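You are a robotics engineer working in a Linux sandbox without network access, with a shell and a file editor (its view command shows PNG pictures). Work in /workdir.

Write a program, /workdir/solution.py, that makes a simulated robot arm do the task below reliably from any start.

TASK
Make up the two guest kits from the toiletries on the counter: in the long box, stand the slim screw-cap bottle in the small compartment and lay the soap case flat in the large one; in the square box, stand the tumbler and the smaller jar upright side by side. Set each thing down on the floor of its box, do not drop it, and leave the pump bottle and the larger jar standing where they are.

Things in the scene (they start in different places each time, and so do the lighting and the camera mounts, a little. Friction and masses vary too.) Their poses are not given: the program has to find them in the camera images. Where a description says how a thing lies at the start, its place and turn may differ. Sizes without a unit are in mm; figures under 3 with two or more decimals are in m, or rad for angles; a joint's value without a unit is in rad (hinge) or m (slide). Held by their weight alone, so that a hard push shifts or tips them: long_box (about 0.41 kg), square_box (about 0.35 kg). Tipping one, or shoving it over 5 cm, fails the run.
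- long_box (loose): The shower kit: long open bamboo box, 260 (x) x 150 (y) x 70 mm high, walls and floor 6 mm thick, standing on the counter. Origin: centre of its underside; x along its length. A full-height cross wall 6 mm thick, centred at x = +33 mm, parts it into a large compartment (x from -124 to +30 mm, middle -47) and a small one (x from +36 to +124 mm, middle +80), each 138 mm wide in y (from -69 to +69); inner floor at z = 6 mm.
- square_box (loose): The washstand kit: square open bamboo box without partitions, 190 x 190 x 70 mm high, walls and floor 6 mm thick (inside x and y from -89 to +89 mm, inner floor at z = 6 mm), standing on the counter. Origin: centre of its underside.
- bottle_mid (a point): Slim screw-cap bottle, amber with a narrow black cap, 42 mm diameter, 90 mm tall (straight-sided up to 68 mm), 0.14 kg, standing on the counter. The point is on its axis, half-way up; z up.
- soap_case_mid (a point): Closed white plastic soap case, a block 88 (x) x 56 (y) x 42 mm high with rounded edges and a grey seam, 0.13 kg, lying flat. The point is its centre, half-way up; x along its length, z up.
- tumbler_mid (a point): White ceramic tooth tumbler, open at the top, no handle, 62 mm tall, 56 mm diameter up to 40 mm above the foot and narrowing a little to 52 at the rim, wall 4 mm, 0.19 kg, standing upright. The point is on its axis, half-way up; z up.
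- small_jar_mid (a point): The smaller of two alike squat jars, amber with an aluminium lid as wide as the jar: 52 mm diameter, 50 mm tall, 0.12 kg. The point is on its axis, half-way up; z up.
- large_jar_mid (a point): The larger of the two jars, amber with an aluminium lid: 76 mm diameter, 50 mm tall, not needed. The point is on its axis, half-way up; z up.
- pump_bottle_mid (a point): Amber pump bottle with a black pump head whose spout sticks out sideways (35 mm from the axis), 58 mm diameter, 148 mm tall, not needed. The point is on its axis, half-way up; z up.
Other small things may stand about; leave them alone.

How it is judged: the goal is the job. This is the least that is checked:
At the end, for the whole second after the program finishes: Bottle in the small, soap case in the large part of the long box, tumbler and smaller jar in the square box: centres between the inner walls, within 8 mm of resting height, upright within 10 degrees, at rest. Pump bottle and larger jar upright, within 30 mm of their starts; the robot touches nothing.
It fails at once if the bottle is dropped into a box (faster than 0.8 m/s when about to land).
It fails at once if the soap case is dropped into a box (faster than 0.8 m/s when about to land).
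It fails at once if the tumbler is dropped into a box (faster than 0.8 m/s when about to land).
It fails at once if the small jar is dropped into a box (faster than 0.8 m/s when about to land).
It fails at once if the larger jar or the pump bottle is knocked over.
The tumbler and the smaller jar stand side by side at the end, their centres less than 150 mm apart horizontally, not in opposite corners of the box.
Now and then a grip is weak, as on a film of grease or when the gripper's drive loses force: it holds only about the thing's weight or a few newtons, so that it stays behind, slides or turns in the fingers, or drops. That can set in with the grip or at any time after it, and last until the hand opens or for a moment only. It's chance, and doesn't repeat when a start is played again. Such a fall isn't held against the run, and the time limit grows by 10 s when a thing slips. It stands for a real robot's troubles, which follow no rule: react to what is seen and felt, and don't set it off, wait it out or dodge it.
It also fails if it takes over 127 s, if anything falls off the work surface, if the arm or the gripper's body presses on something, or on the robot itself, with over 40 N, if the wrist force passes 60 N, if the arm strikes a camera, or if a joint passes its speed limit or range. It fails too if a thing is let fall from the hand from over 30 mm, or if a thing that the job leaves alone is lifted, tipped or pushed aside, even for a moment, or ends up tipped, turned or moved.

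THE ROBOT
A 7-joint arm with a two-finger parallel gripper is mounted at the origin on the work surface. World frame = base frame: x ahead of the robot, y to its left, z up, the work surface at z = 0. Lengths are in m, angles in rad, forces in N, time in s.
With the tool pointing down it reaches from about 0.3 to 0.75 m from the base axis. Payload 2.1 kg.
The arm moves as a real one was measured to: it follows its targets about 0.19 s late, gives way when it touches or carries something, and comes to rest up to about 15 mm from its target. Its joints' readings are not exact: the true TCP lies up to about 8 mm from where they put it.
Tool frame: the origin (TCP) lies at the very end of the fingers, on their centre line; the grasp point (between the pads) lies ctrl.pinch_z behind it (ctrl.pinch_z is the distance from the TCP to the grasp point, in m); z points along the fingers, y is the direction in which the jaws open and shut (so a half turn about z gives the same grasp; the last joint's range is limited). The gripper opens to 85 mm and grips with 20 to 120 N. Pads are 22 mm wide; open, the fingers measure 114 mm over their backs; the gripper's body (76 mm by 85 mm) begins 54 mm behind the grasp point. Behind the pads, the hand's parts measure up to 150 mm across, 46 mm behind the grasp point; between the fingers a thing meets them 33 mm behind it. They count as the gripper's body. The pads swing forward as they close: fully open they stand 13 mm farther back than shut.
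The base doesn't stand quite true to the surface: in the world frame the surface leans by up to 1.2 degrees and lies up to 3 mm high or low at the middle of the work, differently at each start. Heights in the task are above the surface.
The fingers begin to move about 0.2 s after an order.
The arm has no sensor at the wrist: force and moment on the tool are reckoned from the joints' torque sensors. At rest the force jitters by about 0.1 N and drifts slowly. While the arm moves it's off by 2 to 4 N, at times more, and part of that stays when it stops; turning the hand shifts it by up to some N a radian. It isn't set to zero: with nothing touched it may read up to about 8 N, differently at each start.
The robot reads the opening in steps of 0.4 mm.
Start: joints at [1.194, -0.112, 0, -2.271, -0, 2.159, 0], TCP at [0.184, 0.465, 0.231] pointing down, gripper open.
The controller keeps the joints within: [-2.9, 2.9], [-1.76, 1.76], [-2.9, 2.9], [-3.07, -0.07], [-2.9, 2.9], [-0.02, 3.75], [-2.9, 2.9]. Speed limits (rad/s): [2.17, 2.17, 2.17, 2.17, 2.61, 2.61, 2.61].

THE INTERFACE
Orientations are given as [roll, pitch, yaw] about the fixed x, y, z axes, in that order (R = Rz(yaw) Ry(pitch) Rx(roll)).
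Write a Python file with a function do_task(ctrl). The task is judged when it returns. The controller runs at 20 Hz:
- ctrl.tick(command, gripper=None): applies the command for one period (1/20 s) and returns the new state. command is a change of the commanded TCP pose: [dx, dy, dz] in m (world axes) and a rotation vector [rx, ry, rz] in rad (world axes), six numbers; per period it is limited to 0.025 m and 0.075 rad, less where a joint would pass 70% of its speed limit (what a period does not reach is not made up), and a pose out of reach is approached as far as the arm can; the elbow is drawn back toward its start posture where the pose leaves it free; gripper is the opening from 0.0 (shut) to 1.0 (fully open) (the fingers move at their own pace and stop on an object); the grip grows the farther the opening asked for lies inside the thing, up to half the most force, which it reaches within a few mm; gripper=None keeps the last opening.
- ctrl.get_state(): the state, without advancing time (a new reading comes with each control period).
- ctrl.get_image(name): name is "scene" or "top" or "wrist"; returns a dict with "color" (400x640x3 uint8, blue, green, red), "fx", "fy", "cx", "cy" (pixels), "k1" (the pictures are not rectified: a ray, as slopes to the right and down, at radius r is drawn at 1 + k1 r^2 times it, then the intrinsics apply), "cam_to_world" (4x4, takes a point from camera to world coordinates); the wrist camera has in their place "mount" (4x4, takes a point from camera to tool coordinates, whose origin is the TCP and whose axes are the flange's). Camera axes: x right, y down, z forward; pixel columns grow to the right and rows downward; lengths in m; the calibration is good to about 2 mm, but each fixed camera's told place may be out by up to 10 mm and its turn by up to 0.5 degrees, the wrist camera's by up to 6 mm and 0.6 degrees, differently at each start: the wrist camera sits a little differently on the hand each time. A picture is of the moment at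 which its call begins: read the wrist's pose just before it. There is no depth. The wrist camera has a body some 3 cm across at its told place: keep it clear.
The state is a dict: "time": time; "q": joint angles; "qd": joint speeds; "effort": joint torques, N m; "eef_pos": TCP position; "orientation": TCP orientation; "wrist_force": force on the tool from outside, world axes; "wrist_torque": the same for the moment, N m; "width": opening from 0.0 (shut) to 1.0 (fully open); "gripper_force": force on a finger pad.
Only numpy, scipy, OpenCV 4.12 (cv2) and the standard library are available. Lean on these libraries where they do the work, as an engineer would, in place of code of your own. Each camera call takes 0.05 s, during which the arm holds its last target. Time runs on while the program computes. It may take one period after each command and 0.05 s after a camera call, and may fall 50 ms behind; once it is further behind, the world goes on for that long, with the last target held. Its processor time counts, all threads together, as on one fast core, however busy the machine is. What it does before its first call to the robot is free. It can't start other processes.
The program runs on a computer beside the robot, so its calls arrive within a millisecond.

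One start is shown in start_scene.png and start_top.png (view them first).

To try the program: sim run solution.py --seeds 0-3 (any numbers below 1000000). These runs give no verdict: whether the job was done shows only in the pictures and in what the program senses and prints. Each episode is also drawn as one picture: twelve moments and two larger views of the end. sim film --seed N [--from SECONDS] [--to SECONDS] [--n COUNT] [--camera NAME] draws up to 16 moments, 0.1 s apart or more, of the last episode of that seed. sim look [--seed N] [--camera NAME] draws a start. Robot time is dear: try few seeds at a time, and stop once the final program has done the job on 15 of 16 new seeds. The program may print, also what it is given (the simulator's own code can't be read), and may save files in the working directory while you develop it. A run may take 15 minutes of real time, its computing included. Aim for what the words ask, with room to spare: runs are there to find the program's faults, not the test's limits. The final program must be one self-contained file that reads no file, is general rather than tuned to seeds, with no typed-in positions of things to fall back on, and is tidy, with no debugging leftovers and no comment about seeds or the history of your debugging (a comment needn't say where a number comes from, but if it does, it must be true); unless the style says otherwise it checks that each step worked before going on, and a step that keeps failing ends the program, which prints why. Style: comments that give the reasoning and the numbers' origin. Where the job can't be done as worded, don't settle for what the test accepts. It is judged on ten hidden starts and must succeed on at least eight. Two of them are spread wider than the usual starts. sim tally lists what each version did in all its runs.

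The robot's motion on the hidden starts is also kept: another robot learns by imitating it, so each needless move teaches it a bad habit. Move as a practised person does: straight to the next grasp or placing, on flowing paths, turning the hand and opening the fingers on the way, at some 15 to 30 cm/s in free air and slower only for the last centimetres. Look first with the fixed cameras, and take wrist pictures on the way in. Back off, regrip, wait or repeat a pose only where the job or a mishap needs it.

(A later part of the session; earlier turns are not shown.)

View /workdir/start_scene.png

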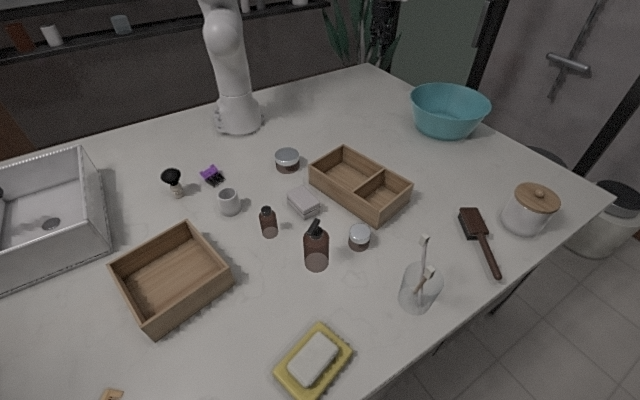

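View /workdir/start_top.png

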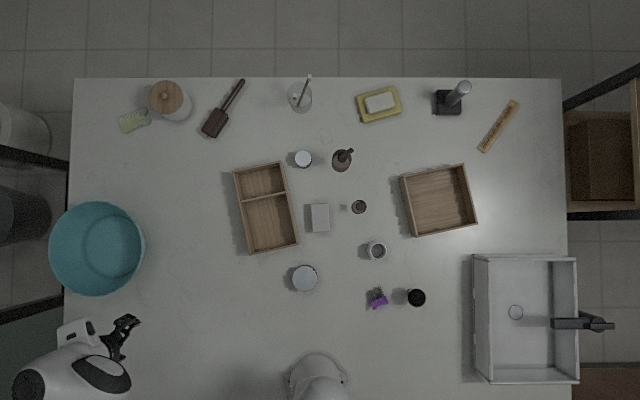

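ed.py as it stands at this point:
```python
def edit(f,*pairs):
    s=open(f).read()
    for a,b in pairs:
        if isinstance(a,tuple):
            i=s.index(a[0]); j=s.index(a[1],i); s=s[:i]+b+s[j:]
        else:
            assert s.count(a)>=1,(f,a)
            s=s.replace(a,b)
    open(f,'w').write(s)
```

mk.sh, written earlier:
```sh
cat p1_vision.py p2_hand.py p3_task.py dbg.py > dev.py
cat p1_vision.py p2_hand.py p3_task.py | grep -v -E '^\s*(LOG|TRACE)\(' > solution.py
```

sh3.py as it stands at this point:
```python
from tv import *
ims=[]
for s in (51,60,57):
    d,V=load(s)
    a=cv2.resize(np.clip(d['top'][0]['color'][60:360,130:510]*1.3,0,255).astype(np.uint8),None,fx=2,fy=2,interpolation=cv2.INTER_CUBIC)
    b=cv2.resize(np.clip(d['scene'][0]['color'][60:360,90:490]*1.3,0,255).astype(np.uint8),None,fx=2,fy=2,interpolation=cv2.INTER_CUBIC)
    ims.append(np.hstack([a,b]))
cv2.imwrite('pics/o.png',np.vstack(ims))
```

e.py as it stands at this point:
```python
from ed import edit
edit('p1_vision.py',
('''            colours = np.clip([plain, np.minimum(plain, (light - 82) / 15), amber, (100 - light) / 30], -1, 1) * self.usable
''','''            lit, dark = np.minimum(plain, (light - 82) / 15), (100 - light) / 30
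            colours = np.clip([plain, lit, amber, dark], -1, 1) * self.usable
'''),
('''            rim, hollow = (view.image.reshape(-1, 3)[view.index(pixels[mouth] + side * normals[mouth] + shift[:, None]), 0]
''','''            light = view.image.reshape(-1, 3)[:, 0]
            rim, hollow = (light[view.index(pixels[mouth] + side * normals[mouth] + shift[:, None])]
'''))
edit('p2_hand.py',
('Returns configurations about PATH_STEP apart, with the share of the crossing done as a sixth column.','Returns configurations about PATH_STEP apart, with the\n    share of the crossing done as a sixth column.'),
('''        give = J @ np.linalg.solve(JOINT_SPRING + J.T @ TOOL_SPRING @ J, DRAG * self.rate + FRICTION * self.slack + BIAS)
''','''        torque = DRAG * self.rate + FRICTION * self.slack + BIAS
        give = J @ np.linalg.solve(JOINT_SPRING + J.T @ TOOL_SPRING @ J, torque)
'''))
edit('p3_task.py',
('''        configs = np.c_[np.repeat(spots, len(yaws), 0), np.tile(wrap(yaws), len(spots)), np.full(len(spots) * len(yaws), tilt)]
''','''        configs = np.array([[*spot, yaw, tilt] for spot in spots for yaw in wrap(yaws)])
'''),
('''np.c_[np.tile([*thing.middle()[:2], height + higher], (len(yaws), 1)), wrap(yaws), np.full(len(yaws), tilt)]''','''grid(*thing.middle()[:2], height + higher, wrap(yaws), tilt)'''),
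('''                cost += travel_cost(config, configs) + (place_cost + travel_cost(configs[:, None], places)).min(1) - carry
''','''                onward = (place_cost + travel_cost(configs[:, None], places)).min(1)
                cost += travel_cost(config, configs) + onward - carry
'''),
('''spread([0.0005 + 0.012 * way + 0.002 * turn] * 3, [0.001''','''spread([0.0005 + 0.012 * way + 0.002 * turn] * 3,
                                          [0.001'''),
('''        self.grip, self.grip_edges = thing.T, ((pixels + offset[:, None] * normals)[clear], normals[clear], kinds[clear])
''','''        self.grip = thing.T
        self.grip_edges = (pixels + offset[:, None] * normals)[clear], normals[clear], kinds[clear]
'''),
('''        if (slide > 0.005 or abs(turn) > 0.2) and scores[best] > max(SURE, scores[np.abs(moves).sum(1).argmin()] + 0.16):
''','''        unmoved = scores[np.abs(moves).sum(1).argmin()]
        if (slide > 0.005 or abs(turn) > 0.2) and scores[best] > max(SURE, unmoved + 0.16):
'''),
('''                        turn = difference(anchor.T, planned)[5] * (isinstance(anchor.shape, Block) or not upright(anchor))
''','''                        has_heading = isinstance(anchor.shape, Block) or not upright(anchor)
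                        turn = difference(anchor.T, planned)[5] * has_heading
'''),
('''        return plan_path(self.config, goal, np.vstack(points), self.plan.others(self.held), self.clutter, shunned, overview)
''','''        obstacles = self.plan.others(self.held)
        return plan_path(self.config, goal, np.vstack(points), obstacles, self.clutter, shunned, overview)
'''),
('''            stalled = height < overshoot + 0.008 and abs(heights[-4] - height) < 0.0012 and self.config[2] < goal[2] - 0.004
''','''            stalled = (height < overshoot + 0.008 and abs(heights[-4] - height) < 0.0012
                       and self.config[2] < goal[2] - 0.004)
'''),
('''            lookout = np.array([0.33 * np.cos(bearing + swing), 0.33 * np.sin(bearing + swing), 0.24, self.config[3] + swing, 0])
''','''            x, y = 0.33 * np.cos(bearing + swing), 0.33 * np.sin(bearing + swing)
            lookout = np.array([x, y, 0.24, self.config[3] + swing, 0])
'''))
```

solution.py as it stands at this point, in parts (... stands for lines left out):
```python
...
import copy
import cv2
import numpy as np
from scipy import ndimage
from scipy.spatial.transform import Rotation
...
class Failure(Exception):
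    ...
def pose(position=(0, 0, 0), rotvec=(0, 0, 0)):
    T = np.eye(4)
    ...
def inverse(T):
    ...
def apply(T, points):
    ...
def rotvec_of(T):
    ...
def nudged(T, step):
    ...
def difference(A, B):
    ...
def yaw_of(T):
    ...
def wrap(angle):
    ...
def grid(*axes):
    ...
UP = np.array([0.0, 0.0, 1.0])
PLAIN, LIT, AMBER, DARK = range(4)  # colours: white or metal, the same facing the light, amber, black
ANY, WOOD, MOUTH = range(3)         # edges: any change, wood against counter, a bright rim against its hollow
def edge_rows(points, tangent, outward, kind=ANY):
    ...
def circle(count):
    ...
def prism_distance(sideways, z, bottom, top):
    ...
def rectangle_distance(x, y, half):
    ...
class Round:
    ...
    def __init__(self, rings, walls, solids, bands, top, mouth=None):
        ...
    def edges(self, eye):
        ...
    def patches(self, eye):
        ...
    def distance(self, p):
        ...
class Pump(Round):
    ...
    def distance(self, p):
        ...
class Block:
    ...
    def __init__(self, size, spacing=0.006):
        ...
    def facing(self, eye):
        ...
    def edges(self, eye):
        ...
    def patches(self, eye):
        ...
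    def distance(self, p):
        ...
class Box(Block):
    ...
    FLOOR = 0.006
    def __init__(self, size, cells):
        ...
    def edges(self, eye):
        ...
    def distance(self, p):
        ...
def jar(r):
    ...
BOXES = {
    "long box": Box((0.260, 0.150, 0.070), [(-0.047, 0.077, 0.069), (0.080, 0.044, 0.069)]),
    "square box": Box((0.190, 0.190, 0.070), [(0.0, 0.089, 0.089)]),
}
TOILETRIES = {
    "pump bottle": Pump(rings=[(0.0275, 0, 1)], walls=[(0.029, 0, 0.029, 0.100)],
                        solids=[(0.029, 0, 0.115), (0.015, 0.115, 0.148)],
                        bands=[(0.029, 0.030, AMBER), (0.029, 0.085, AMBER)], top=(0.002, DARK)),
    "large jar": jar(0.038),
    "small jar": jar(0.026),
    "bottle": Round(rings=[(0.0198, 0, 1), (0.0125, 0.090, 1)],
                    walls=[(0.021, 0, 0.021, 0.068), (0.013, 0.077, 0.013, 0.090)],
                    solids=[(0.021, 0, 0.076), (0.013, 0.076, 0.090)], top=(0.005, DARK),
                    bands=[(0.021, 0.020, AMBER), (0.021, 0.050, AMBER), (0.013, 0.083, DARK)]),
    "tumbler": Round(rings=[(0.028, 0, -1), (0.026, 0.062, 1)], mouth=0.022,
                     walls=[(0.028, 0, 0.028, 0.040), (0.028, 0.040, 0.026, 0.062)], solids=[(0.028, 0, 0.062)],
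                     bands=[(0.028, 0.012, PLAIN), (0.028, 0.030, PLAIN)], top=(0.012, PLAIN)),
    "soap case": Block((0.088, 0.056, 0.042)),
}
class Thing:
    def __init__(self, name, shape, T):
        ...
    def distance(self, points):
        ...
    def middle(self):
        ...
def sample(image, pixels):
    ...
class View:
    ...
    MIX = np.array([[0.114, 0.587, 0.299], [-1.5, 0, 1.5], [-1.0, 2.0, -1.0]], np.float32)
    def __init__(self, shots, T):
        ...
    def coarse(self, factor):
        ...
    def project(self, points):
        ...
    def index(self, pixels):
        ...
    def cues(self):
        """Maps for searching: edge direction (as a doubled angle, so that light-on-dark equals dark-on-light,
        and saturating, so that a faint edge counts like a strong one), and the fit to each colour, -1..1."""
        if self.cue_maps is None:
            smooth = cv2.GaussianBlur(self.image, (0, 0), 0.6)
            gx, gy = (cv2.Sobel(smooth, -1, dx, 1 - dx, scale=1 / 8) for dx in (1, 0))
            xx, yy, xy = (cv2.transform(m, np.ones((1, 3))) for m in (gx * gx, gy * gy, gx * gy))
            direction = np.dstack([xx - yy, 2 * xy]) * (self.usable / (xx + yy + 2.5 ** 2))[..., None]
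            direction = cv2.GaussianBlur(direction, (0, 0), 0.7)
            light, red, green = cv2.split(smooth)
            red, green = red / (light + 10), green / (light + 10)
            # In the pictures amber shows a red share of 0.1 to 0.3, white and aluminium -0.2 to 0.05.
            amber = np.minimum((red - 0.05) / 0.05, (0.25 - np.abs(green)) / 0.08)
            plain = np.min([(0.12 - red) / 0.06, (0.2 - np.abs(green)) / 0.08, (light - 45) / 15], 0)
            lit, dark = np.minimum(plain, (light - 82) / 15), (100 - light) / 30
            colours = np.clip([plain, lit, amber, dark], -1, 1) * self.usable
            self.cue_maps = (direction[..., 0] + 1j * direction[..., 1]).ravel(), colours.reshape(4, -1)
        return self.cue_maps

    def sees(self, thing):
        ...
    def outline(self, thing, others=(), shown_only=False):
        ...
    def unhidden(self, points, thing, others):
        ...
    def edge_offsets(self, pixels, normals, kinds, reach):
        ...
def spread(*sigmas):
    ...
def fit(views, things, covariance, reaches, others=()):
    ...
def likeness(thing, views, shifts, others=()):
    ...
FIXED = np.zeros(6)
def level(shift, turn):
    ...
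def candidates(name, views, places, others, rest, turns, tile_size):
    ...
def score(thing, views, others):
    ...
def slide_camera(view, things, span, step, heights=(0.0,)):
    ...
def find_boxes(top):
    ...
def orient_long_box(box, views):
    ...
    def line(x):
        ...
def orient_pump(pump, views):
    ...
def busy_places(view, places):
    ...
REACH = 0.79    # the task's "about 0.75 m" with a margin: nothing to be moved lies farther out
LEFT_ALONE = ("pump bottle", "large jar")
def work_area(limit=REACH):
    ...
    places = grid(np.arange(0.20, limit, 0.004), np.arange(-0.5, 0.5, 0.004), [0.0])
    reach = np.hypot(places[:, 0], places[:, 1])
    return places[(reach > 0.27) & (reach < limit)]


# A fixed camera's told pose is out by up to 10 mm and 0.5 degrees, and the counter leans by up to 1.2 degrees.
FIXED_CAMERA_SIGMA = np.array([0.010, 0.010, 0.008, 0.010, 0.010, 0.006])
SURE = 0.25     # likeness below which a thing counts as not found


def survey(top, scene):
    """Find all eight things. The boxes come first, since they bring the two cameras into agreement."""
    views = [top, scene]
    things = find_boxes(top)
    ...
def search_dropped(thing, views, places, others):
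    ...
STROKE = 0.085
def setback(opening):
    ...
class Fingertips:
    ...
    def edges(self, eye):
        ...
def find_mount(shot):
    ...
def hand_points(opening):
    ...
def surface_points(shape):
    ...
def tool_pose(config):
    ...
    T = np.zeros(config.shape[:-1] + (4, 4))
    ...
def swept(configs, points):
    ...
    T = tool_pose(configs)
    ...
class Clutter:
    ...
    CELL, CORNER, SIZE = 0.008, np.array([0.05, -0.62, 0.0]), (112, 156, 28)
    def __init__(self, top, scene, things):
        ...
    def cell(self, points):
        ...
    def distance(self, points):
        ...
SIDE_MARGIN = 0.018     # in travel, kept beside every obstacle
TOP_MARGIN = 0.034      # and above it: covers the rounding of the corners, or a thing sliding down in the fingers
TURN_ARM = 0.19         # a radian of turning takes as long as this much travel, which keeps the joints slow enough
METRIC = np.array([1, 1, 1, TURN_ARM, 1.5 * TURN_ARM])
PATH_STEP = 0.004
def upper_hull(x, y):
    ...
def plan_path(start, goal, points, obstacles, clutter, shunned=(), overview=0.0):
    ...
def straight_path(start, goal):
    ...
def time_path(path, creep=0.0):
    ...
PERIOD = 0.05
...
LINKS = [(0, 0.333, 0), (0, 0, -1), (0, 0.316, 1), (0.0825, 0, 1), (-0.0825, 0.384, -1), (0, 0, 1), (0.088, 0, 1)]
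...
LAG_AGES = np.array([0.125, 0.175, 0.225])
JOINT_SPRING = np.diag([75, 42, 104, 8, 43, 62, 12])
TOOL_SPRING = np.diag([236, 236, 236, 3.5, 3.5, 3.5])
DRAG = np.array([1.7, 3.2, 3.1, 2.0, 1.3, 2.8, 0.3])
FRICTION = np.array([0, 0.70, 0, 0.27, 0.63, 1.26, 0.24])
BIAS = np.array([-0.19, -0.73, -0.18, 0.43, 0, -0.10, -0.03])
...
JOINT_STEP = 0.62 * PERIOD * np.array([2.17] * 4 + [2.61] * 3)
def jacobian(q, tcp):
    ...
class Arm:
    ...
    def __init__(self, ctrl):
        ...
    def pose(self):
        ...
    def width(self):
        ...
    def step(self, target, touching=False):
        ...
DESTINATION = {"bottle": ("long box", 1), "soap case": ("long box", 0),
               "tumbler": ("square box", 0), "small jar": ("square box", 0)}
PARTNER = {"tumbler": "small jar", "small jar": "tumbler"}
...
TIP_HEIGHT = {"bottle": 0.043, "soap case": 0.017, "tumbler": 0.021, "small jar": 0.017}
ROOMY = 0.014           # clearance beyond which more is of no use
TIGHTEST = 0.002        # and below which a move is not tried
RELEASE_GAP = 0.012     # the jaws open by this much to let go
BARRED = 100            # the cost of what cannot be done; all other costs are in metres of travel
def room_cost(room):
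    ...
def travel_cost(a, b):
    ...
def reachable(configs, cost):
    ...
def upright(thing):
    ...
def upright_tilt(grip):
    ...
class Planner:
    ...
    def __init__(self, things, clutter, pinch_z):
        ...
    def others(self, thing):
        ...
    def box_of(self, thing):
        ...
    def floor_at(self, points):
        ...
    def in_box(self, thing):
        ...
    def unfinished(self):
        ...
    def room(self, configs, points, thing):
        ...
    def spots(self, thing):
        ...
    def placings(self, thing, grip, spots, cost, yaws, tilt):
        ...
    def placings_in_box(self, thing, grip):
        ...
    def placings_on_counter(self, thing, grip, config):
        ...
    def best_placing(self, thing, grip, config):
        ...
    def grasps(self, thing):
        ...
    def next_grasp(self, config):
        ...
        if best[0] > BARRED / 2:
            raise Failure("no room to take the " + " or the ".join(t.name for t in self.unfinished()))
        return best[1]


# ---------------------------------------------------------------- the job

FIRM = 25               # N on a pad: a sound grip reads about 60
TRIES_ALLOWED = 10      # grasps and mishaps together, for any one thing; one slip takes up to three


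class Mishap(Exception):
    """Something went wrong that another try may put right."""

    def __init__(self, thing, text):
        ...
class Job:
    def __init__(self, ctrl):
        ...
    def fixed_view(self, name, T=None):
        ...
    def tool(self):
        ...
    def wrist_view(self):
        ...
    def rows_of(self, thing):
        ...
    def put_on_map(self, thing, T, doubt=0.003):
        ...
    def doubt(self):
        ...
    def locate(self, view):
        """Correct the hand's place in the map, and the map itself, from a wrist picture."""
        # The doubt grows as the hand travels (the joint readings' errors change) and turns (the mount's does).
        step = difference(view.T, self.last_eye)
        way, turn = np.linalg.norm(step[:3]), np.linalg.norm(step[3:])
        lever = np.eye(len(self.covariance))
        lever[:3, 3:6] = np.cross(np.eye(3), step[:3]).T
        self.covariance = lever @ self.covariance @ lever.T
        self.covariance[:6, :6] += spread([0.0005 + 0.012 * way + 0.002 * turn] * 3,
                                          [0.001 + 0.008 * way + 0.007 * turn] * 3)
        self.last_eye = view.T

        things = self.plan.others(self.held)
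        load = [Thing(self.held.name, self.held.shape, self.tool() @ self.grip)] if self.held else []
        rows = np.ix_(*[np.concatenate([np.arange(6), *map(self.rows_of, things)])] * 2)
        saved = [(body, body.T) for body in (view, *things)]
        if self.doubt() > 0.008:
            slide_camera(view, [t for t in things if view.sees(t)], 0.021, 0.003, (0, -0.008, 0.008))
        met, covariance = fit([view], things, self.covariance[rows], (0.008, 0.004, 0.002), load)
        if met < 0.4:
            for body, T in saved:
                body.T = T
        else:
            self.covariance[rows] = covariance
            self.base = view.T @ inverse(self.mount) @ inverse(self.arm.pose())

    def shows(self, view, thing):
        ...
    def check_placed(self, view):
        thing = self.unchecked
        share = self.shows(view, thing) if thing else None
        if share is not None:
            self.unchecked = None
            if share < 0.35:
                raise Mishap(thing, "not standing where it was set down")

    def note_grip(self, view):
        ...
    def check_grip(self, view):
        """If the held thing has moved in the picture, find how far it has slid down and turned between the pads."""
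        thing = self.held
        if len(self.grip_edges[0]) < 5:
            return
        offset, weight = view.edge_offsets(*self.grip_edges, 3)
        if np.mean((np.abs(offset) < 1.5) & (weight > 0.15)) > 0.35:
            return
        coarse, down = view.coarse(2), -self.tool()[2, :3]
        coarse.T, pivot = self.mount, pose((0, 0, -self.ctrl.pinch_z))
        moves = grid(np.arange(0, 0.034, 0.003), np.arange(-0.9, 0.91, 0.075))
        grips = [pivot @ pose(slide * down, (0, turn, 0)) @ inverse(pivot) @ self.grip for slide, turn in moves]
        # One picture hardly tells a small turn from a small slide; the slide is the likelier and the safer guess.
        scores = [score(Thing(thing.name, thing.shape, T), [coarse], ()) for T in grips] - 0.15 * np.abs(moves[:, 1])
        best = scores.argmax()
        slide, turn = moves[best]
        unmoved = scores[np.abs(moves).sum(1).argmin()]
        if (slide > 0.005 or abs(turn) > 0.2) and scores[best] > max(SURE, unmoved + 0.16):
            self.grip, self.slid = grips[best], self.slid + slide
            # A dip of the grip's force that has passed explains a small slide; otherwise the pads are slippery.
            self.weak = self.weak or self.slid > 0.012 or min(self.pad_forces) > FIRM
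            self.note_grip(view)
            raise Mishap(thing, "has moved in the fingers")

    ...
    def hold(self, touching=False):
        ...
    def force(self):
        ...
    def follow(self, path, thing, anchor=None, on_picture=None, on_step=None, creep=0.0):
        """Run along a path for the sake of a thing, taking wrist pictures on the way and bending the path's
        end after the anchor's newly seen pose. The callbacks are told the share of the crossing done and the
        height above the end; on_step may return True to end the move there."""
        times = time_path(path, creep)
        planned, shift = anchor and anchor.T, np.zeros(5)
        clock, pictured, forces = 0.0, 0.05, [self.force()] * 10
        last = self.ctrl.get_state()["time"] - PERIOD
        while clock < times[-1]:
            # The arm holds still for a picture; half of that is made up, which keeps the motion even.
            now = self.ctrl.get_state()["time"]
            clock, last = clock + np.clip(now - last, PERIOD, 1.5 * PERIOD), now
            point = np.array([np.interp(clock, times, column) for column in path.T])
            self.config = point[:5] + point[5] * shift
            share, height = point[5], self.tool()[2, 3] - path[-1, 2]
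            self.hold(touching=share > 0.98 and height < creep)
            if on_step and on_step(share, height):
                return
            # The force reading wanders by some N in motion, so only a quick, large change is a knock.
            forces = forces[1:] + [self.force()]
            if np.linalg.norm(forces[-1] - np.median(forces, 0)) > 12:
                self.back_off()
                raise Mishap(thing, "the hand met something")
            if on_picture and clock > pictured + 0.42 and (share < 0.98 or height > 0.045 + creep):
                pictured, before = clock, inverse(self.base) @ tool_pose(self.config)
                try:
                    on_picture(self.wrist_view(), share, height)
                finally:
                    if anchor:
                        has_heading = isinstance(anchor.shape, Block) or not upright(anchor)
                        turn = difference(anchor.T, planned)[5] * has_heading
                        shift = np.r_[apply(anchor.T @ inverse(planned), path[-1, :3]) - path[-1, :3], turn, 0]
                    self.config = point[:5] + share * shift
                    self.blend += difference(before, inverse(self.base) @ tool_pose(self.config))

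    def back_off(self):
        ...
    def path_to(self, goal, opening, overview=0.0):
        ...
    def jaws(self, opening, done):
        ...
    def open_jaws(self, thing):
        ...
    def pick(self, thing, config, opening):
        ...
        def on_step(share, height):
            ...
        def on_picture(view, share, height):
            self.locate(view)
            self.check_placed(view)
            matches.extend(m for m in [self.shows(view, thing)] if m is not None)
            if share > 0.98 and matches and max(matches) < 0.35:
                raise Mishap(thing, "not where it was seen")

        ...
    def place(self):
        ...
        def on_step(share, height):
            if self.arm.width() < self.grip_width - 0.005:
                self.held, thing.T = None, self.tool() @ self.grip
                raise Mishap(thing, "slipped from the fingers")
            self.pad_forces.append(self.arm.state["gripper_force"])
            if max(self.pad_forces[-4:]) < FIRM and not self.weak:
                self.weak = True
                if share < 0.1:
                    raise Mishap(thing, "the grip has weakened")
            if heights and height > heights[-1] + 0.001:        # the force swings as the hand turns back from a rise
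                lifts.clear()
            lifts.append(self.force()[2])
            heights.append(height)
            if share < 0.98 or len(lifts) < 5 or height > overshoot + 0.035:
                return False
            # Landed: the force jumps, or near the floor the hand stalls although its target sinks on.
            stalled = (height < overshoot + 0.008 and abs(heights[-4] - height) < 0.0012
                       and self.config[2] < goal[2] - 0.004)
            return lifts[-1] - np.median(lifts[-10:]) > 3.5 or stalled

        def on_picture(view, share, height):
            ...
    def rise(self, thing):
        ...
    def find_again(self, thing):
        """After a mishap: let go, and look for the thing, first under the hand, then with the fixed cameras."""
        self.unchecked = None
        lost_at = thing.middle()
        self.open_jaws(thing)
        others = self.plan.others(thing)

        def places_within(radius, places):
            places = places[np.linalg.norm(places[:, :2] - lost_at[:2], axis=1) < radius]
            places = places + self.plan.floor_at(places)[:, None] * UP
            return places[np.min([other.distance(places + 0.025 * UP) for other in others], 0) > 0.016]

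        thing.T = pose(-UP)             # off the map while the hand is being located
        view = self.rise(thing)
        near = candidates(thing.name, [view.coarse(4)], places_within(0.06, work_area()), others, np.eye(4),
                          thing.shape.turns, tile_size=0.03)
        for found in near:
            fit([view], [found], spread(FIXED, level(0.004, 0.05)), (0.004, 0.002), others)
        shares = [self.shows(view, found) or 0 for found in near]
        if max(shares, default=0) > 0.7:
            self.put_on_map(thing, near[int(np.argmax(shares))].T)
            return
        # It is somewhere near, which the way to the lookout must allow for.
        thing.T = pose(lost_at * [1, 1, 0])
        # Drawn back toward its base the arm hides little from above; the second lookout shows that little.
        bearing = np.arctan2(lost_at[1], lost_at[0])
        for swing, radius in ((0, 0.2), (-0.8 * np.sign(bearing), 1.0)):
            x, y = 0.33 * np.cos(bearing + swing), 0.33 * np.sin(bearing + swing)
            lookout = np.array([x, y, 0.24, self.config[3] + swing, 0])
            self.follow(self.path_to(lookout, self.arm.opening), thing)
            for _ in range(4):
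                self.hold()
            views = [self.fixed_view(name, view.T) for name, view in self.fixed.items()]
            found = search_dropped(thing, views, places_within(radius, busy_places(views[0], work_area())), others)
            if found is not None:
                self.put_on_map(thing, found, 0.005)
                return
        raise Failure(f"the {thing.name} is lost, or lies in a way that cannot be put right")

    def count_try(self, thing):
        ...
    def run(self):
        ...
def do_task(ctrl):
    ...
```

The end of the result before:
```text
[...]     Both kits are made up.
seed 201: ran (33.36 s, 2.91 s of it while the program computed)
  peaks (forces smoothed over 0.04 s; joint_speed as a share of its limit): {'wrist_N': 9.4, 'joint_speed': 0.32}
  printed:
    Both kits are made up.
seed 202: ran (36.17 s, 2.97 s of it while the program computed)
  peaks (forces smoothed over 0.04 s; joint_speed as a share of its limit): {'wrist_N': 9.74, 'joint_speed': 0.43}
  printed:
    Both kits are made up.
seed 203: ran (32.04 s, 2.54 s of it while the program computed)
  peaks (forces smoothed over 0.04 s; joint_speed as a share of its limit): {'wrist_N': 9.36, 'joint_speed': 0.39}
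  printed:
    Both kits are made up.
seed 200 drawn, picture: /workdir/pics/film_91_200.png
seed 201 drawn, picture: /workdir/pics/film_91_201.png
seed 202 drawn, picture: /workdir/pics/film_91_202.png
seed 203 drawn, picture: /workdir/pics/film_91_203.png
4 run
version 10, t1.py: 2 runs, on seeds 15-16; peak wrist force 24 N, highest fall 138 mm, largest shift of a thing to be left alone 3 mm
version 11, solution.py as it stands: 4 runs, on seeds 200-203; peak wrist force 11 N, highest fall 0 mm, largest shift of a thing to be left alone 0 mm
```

```bash
cd /workdir; cat > ends.py <<'E'
import sys,glob,cv2,numpy as np,os
ims=[]
for s in sys.argv[1:]:
    f=max(glob.glob(f'pics/film_*_{s}.png'),key=os.path.getmtime); im=cv2.imread(f)
    a=cv2.resize(im[450:675,900:1200][20:200,30:290],None,fx=2.6,fy=2.6,interpolation=cv2.INTER_CUBIC)
    b=cv2.resize(im[675:,600:][90:390,130:520],(608,468),interpolation=cv2.INTER_CUBIC)
    c=cv2.resize(im[675:,:600],(624,468))
    r=np.clip(np.hstack([a,b,c])*1.25,0,255).astype(np.uint8); cv2.putText(r,s,(5,30),0,1,(0,255,255),2); ims.append(r)
cv2.imwrite('pics/o.png',np.vstack(ims))
E
python3 ends.py 200 201 202 203
```

View /workdir/pics/o.png

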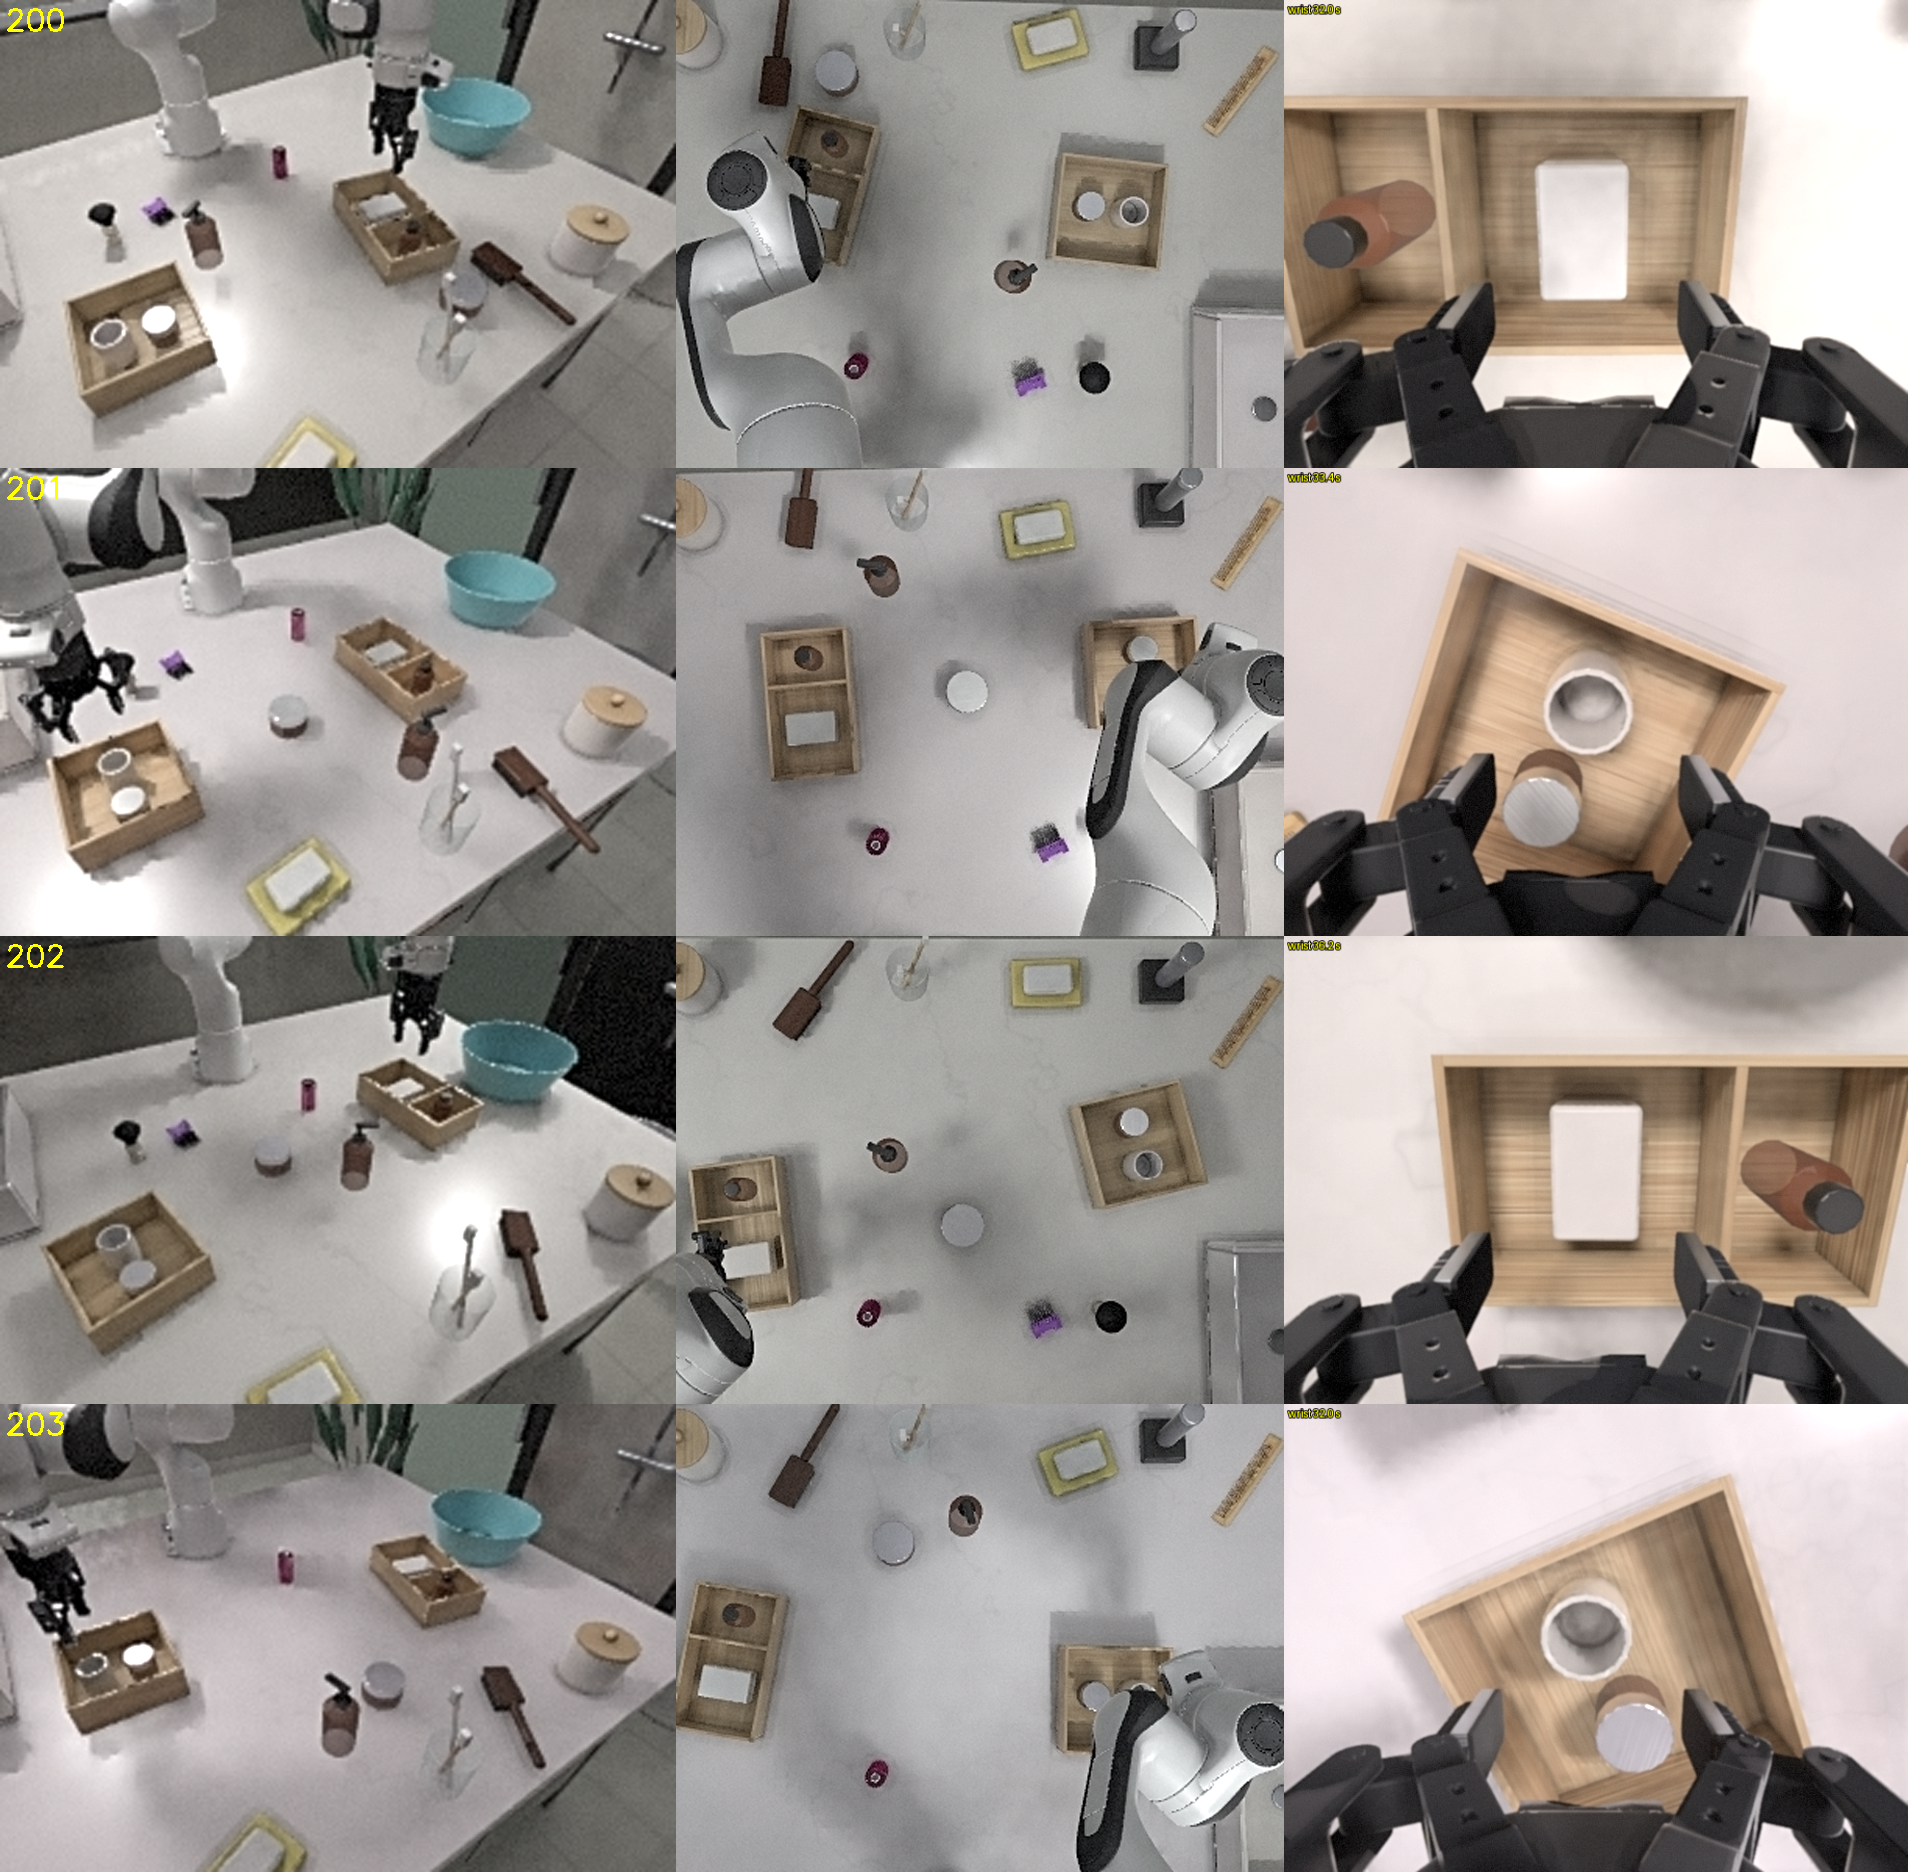

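```bash
cd /workdir; cat > e.py <<'E'
from ed import edit
edit('p1_vision.py',
('SURE = 0.25     # likeness below which a thing counts as not found','SURE = 0.25     # likeness below which a thing counts as not found; things in plain view score about 0.4 to 0.8'),
("            amber = np.minimum((red","            # The limit on green sets amber apart from yellow and magenta things.\n            amber = np.minimum((red"),
)
edit('p3_task.py',
('FIRM = 25               # N on a pad: a sound grip reads about 60\n',
 'FIRM = 25               # N on a pad: a sound grip reads about 60, one that lets the thing slide 10 to 20\n'
 'ABSENT = 0.35           # share of its edges below which a thing is not where expected; in place it shows 0.6 to 1\n'
 'KNOCK = 12              # N: three times what the force reading wanders in motion, and far below the 40 N limit\n'
 'LANDED = 3.5            # N of quick rise: the reading is steady to about 1 N in a slow descent\n'),
('if share < 0.35:','if share < ABSENT:'),('max(matches) < 0.35','max(matches) < ABSENT'),
('(weight > 0.15)) > 0.35:','(weight > 0.15)) > ABSENT:'),
('np.median(forces, 0)) > 12:','np.median(forces, 0)) > KNOCK:'),
('np.median(lifts[-10:]) > 3.5 or','np.median(lifts[-10:]) > LANDED or'),
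('''        if met < 0.4:
''','''        if met < 0.4:                   # too few edges agree: this picture is not to be trusted
'''),
('''            if max(self.pad_forces[-4:]) < FIRM and not self.weak:
''','''            if max(self.pad_forces[-4:]) < FIRM and not self.weak:      # a dip shorter than 0.2 s does no harm
'''),
('''            if on_picture and clock > pictured + 0.42''','''            # About two pictures a second, but none in the last centimetres, where the fingers hide most.
            if on_picture and clock > pictured + 0.42'''),
('''        if max(shares, default=0) > 0.7:
''','''        if max(shares, default=0) > 0.7:    # shadows and fallen things can match up to about 0.6
'''),
)
E
python3 e.py; sed -i 's/# a dip shorter than 0.2 s does no harm/# for 0.2 s, so not just a passing dip/' p3_task.py; sh mk.sh; awk 'length>120{print FNR": "$0}' solution.py; sed -n '/^class Job/,$p' solution.py | sed -n '60,135p'; sim run solution.py --seeds 204-207; python3 ends.py 204 205 206 207
```

View /workdir/pics/o.png

```text
        # The doubt grows as the hand travels (the joint readings' errors change) and turns (the mount's does).
        step = difference(view.T, self.last_eye)
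        way, turn = np.linalg.norm(step[:3]), np.linalg.norm(step[3:])
        lever = np.eye(len(self.covariance))
        lever[:3, 3:6] = np.cross(np.eye(3), step[:3]).T
        self.covariance = lever @ self.covariance @ lever.T
        self.covariance[:6, :6] += spread([0.0005 + 0.012 * way + 0.002 * turn] * 3,
                                          [0.001 + 0.008 * way + 0.007 * turn] * 3)
        self.last_eye = view.T

        things = self.plan.others(self.held)
        load = [Thing(self.held.name, self.held.shape, self.tool() @ self.grip)] if self.held else []
        rows = np.ix_(*[np.concatenate([np.arange(6), *map(self.rows_of, things)])] * 2)
        saved = [(body, body.T) for body in (view, *things)]
        if self.doubt() > 0.008:
            slide_camera(view, [t for t in things if view.sees(t)], 0.021, 0.003, (0, -0.008, 0.008))
        met, covariance = fit([view], things, self.covariance[rows], (0.008, 0.004, 0.002), load)
        if met < 0.4:                   # too few edges agree: this picture is not to be trusted
            for body, T in saved:
                body.T = T
        else:
            self.covariance[rows] = covariance
            self.base = view.T @ inverse(self.mount) @ inverse(self.arm.pose())

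    def shows(self, view, thing):
        """The share of the thing's edges found where the map has them; None if too little of it is in view."""
        points, pixels, normals, kinds = view.outline(thing, self.things.values(), shown_only=True)
        if len(points) < max(15, 0.4 * len(view.outline(thing)[0])):
            return None
        span = 0.0015 * view.focal[0] / np.linalg.norm(points - view.T[:3, 3], axis=1).mean()
        offset, weight = view.edge_offsets(pixels, normals, kinds, 1.5 * span)
        return np.mean((np.abs(offset) < span) & (weight > 0.3))

    def check_placed(self, view):
        thing = self.unchecked
        share = self.shows(view, thing) if thing else None
        if share is not None:
            self.unchecked = None
            if share < ABSENT:
                raise Mishap(thing, "not standing where it was set down")

    def note_grip(self, view):
        """Remember where the held thing's edges are in the picture: they stay put for as long as it does."""
        view.T, thing = self.mount, Thing(self.held.name, self.held.shape, self.grip)
        fit([view], [thing], spread(FIXED, [0.002, 0.001, 0.001, 0, 0, 0]), (0.004, 0.002))
        _, pixels, normals, kinds = view.outline(thing, shown_only=True)
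        offset, weight = view.edge_offsets(pixels, normals, kinds, 4)
        clear = (weight > 0.3) & (np.abs(normals[:, 1]) > 0.4)      # a slide moves edges up or down the picture
        self.grip = thing.T
        self.grip_edges = (pixels + offset[:, None] * normals)[clear], normals[clear], kinds[clear]

    def check_grip(self, view):
        """If the held thing has moved in the picture, find how far it has slid down and turned between the pads."""
        thing = self.held
        if len(self.grip_edges[0]) < 5:
            return
        offset, weight = view.edge_offsets(*self.grip_edges, 3)
        if np.mean((np.abs(offset) < 1.5) & (weight > 0.15)) > ABSENT:
            return
        coarse, down = view.coarse(2), -self.tool()[2, :3]
        coarse.T, pivot = self.mount, pose((0, 0, -self.ctrl.pinch_z))
        moves = grid(np.arange(0, 0.034, 0.003), np.arange(-0.9, 0.91, 0.075))
        grips = [pivot @ pose(slide * down, (0, turn, 0)) @ inverse(pivot) @ self.grip for slide, turn in moves]
        # One picture hardly tells a small turn from a small slide; the slide is the likelier and the safer guess.
        scores = [score(Thing(thing.name, thing.shape, T), [coarse], ()) for T in grips] - 0.15 * np.abs(moves[:, 1])
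        best = scores.argmax()
        slide, turn = moves[best]
        unmoved = scores[np.abs(moves).sum(1).argmin()]
        if (slide > 0.005 or abs(turn) > 0.2) and scores[best] > max(SURE, unmoved + 0.16):
            self.grip, self.slid = grips[best], self.slid + slide
            # A dip of the grip's force that has passed explains a small slide; otherwise the pads are slippery.
            self.weak = self.weak or self.slid > 0.012 or min(self.pad_forces) > FIRM
            self.note_grip(view)
            raise Mishap(thing, "has moved in the fingers")

    # ------------------------------------------------------------ moving
seed 204: ran (33.91 s, 2.61 s of it while the program computed)
  peaks (forces smoothed over 0.04 s; joint_speed as a share of its limit): {'wrist_N': 11.76, 'joint_speed': 0.41}
  printed:
    Both kits are made up.
seed 205: ran (33.89 s, 2.44 s of it while the program computed)
  peaks (forces smoothed over 0.04 s; joint_speed as a share of its limit): {'wrist_N': 9.76, 'joint_speed': 0.41}
  printed:
    Both kits are made up.
seed 206: ran (31.96 s, 2.76 s of it while the program computed)
  peaks (forces smoothed over 0.04 s; joint_speed as a share of its limit): {'wrist_N': 12.11, 'joint_speed': 0.37}
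  printed:
    Both kits are made up.
seed 207: ran (36.38 s, 3.13 s of it while the program computed)
  peaks (forces smoothed over 0.04 s; joint_speed as a share of its limit): {'wrist_N': 8.55, 'joint_speed': 0.44}
  printed:
    soap case: has moved in the fingers
    Both kits are made up.
seed 204 drawn, picture: /workdir/pics/film_95_204.png
seed 205 drawn, picture: /workdir/pics/film_95_205.png
seed 206 drawn, picture: /workdir/pics/film_95_206.png
seed 207 drawn, picture: /workdir/pics/film_95_207.png
4 run
```

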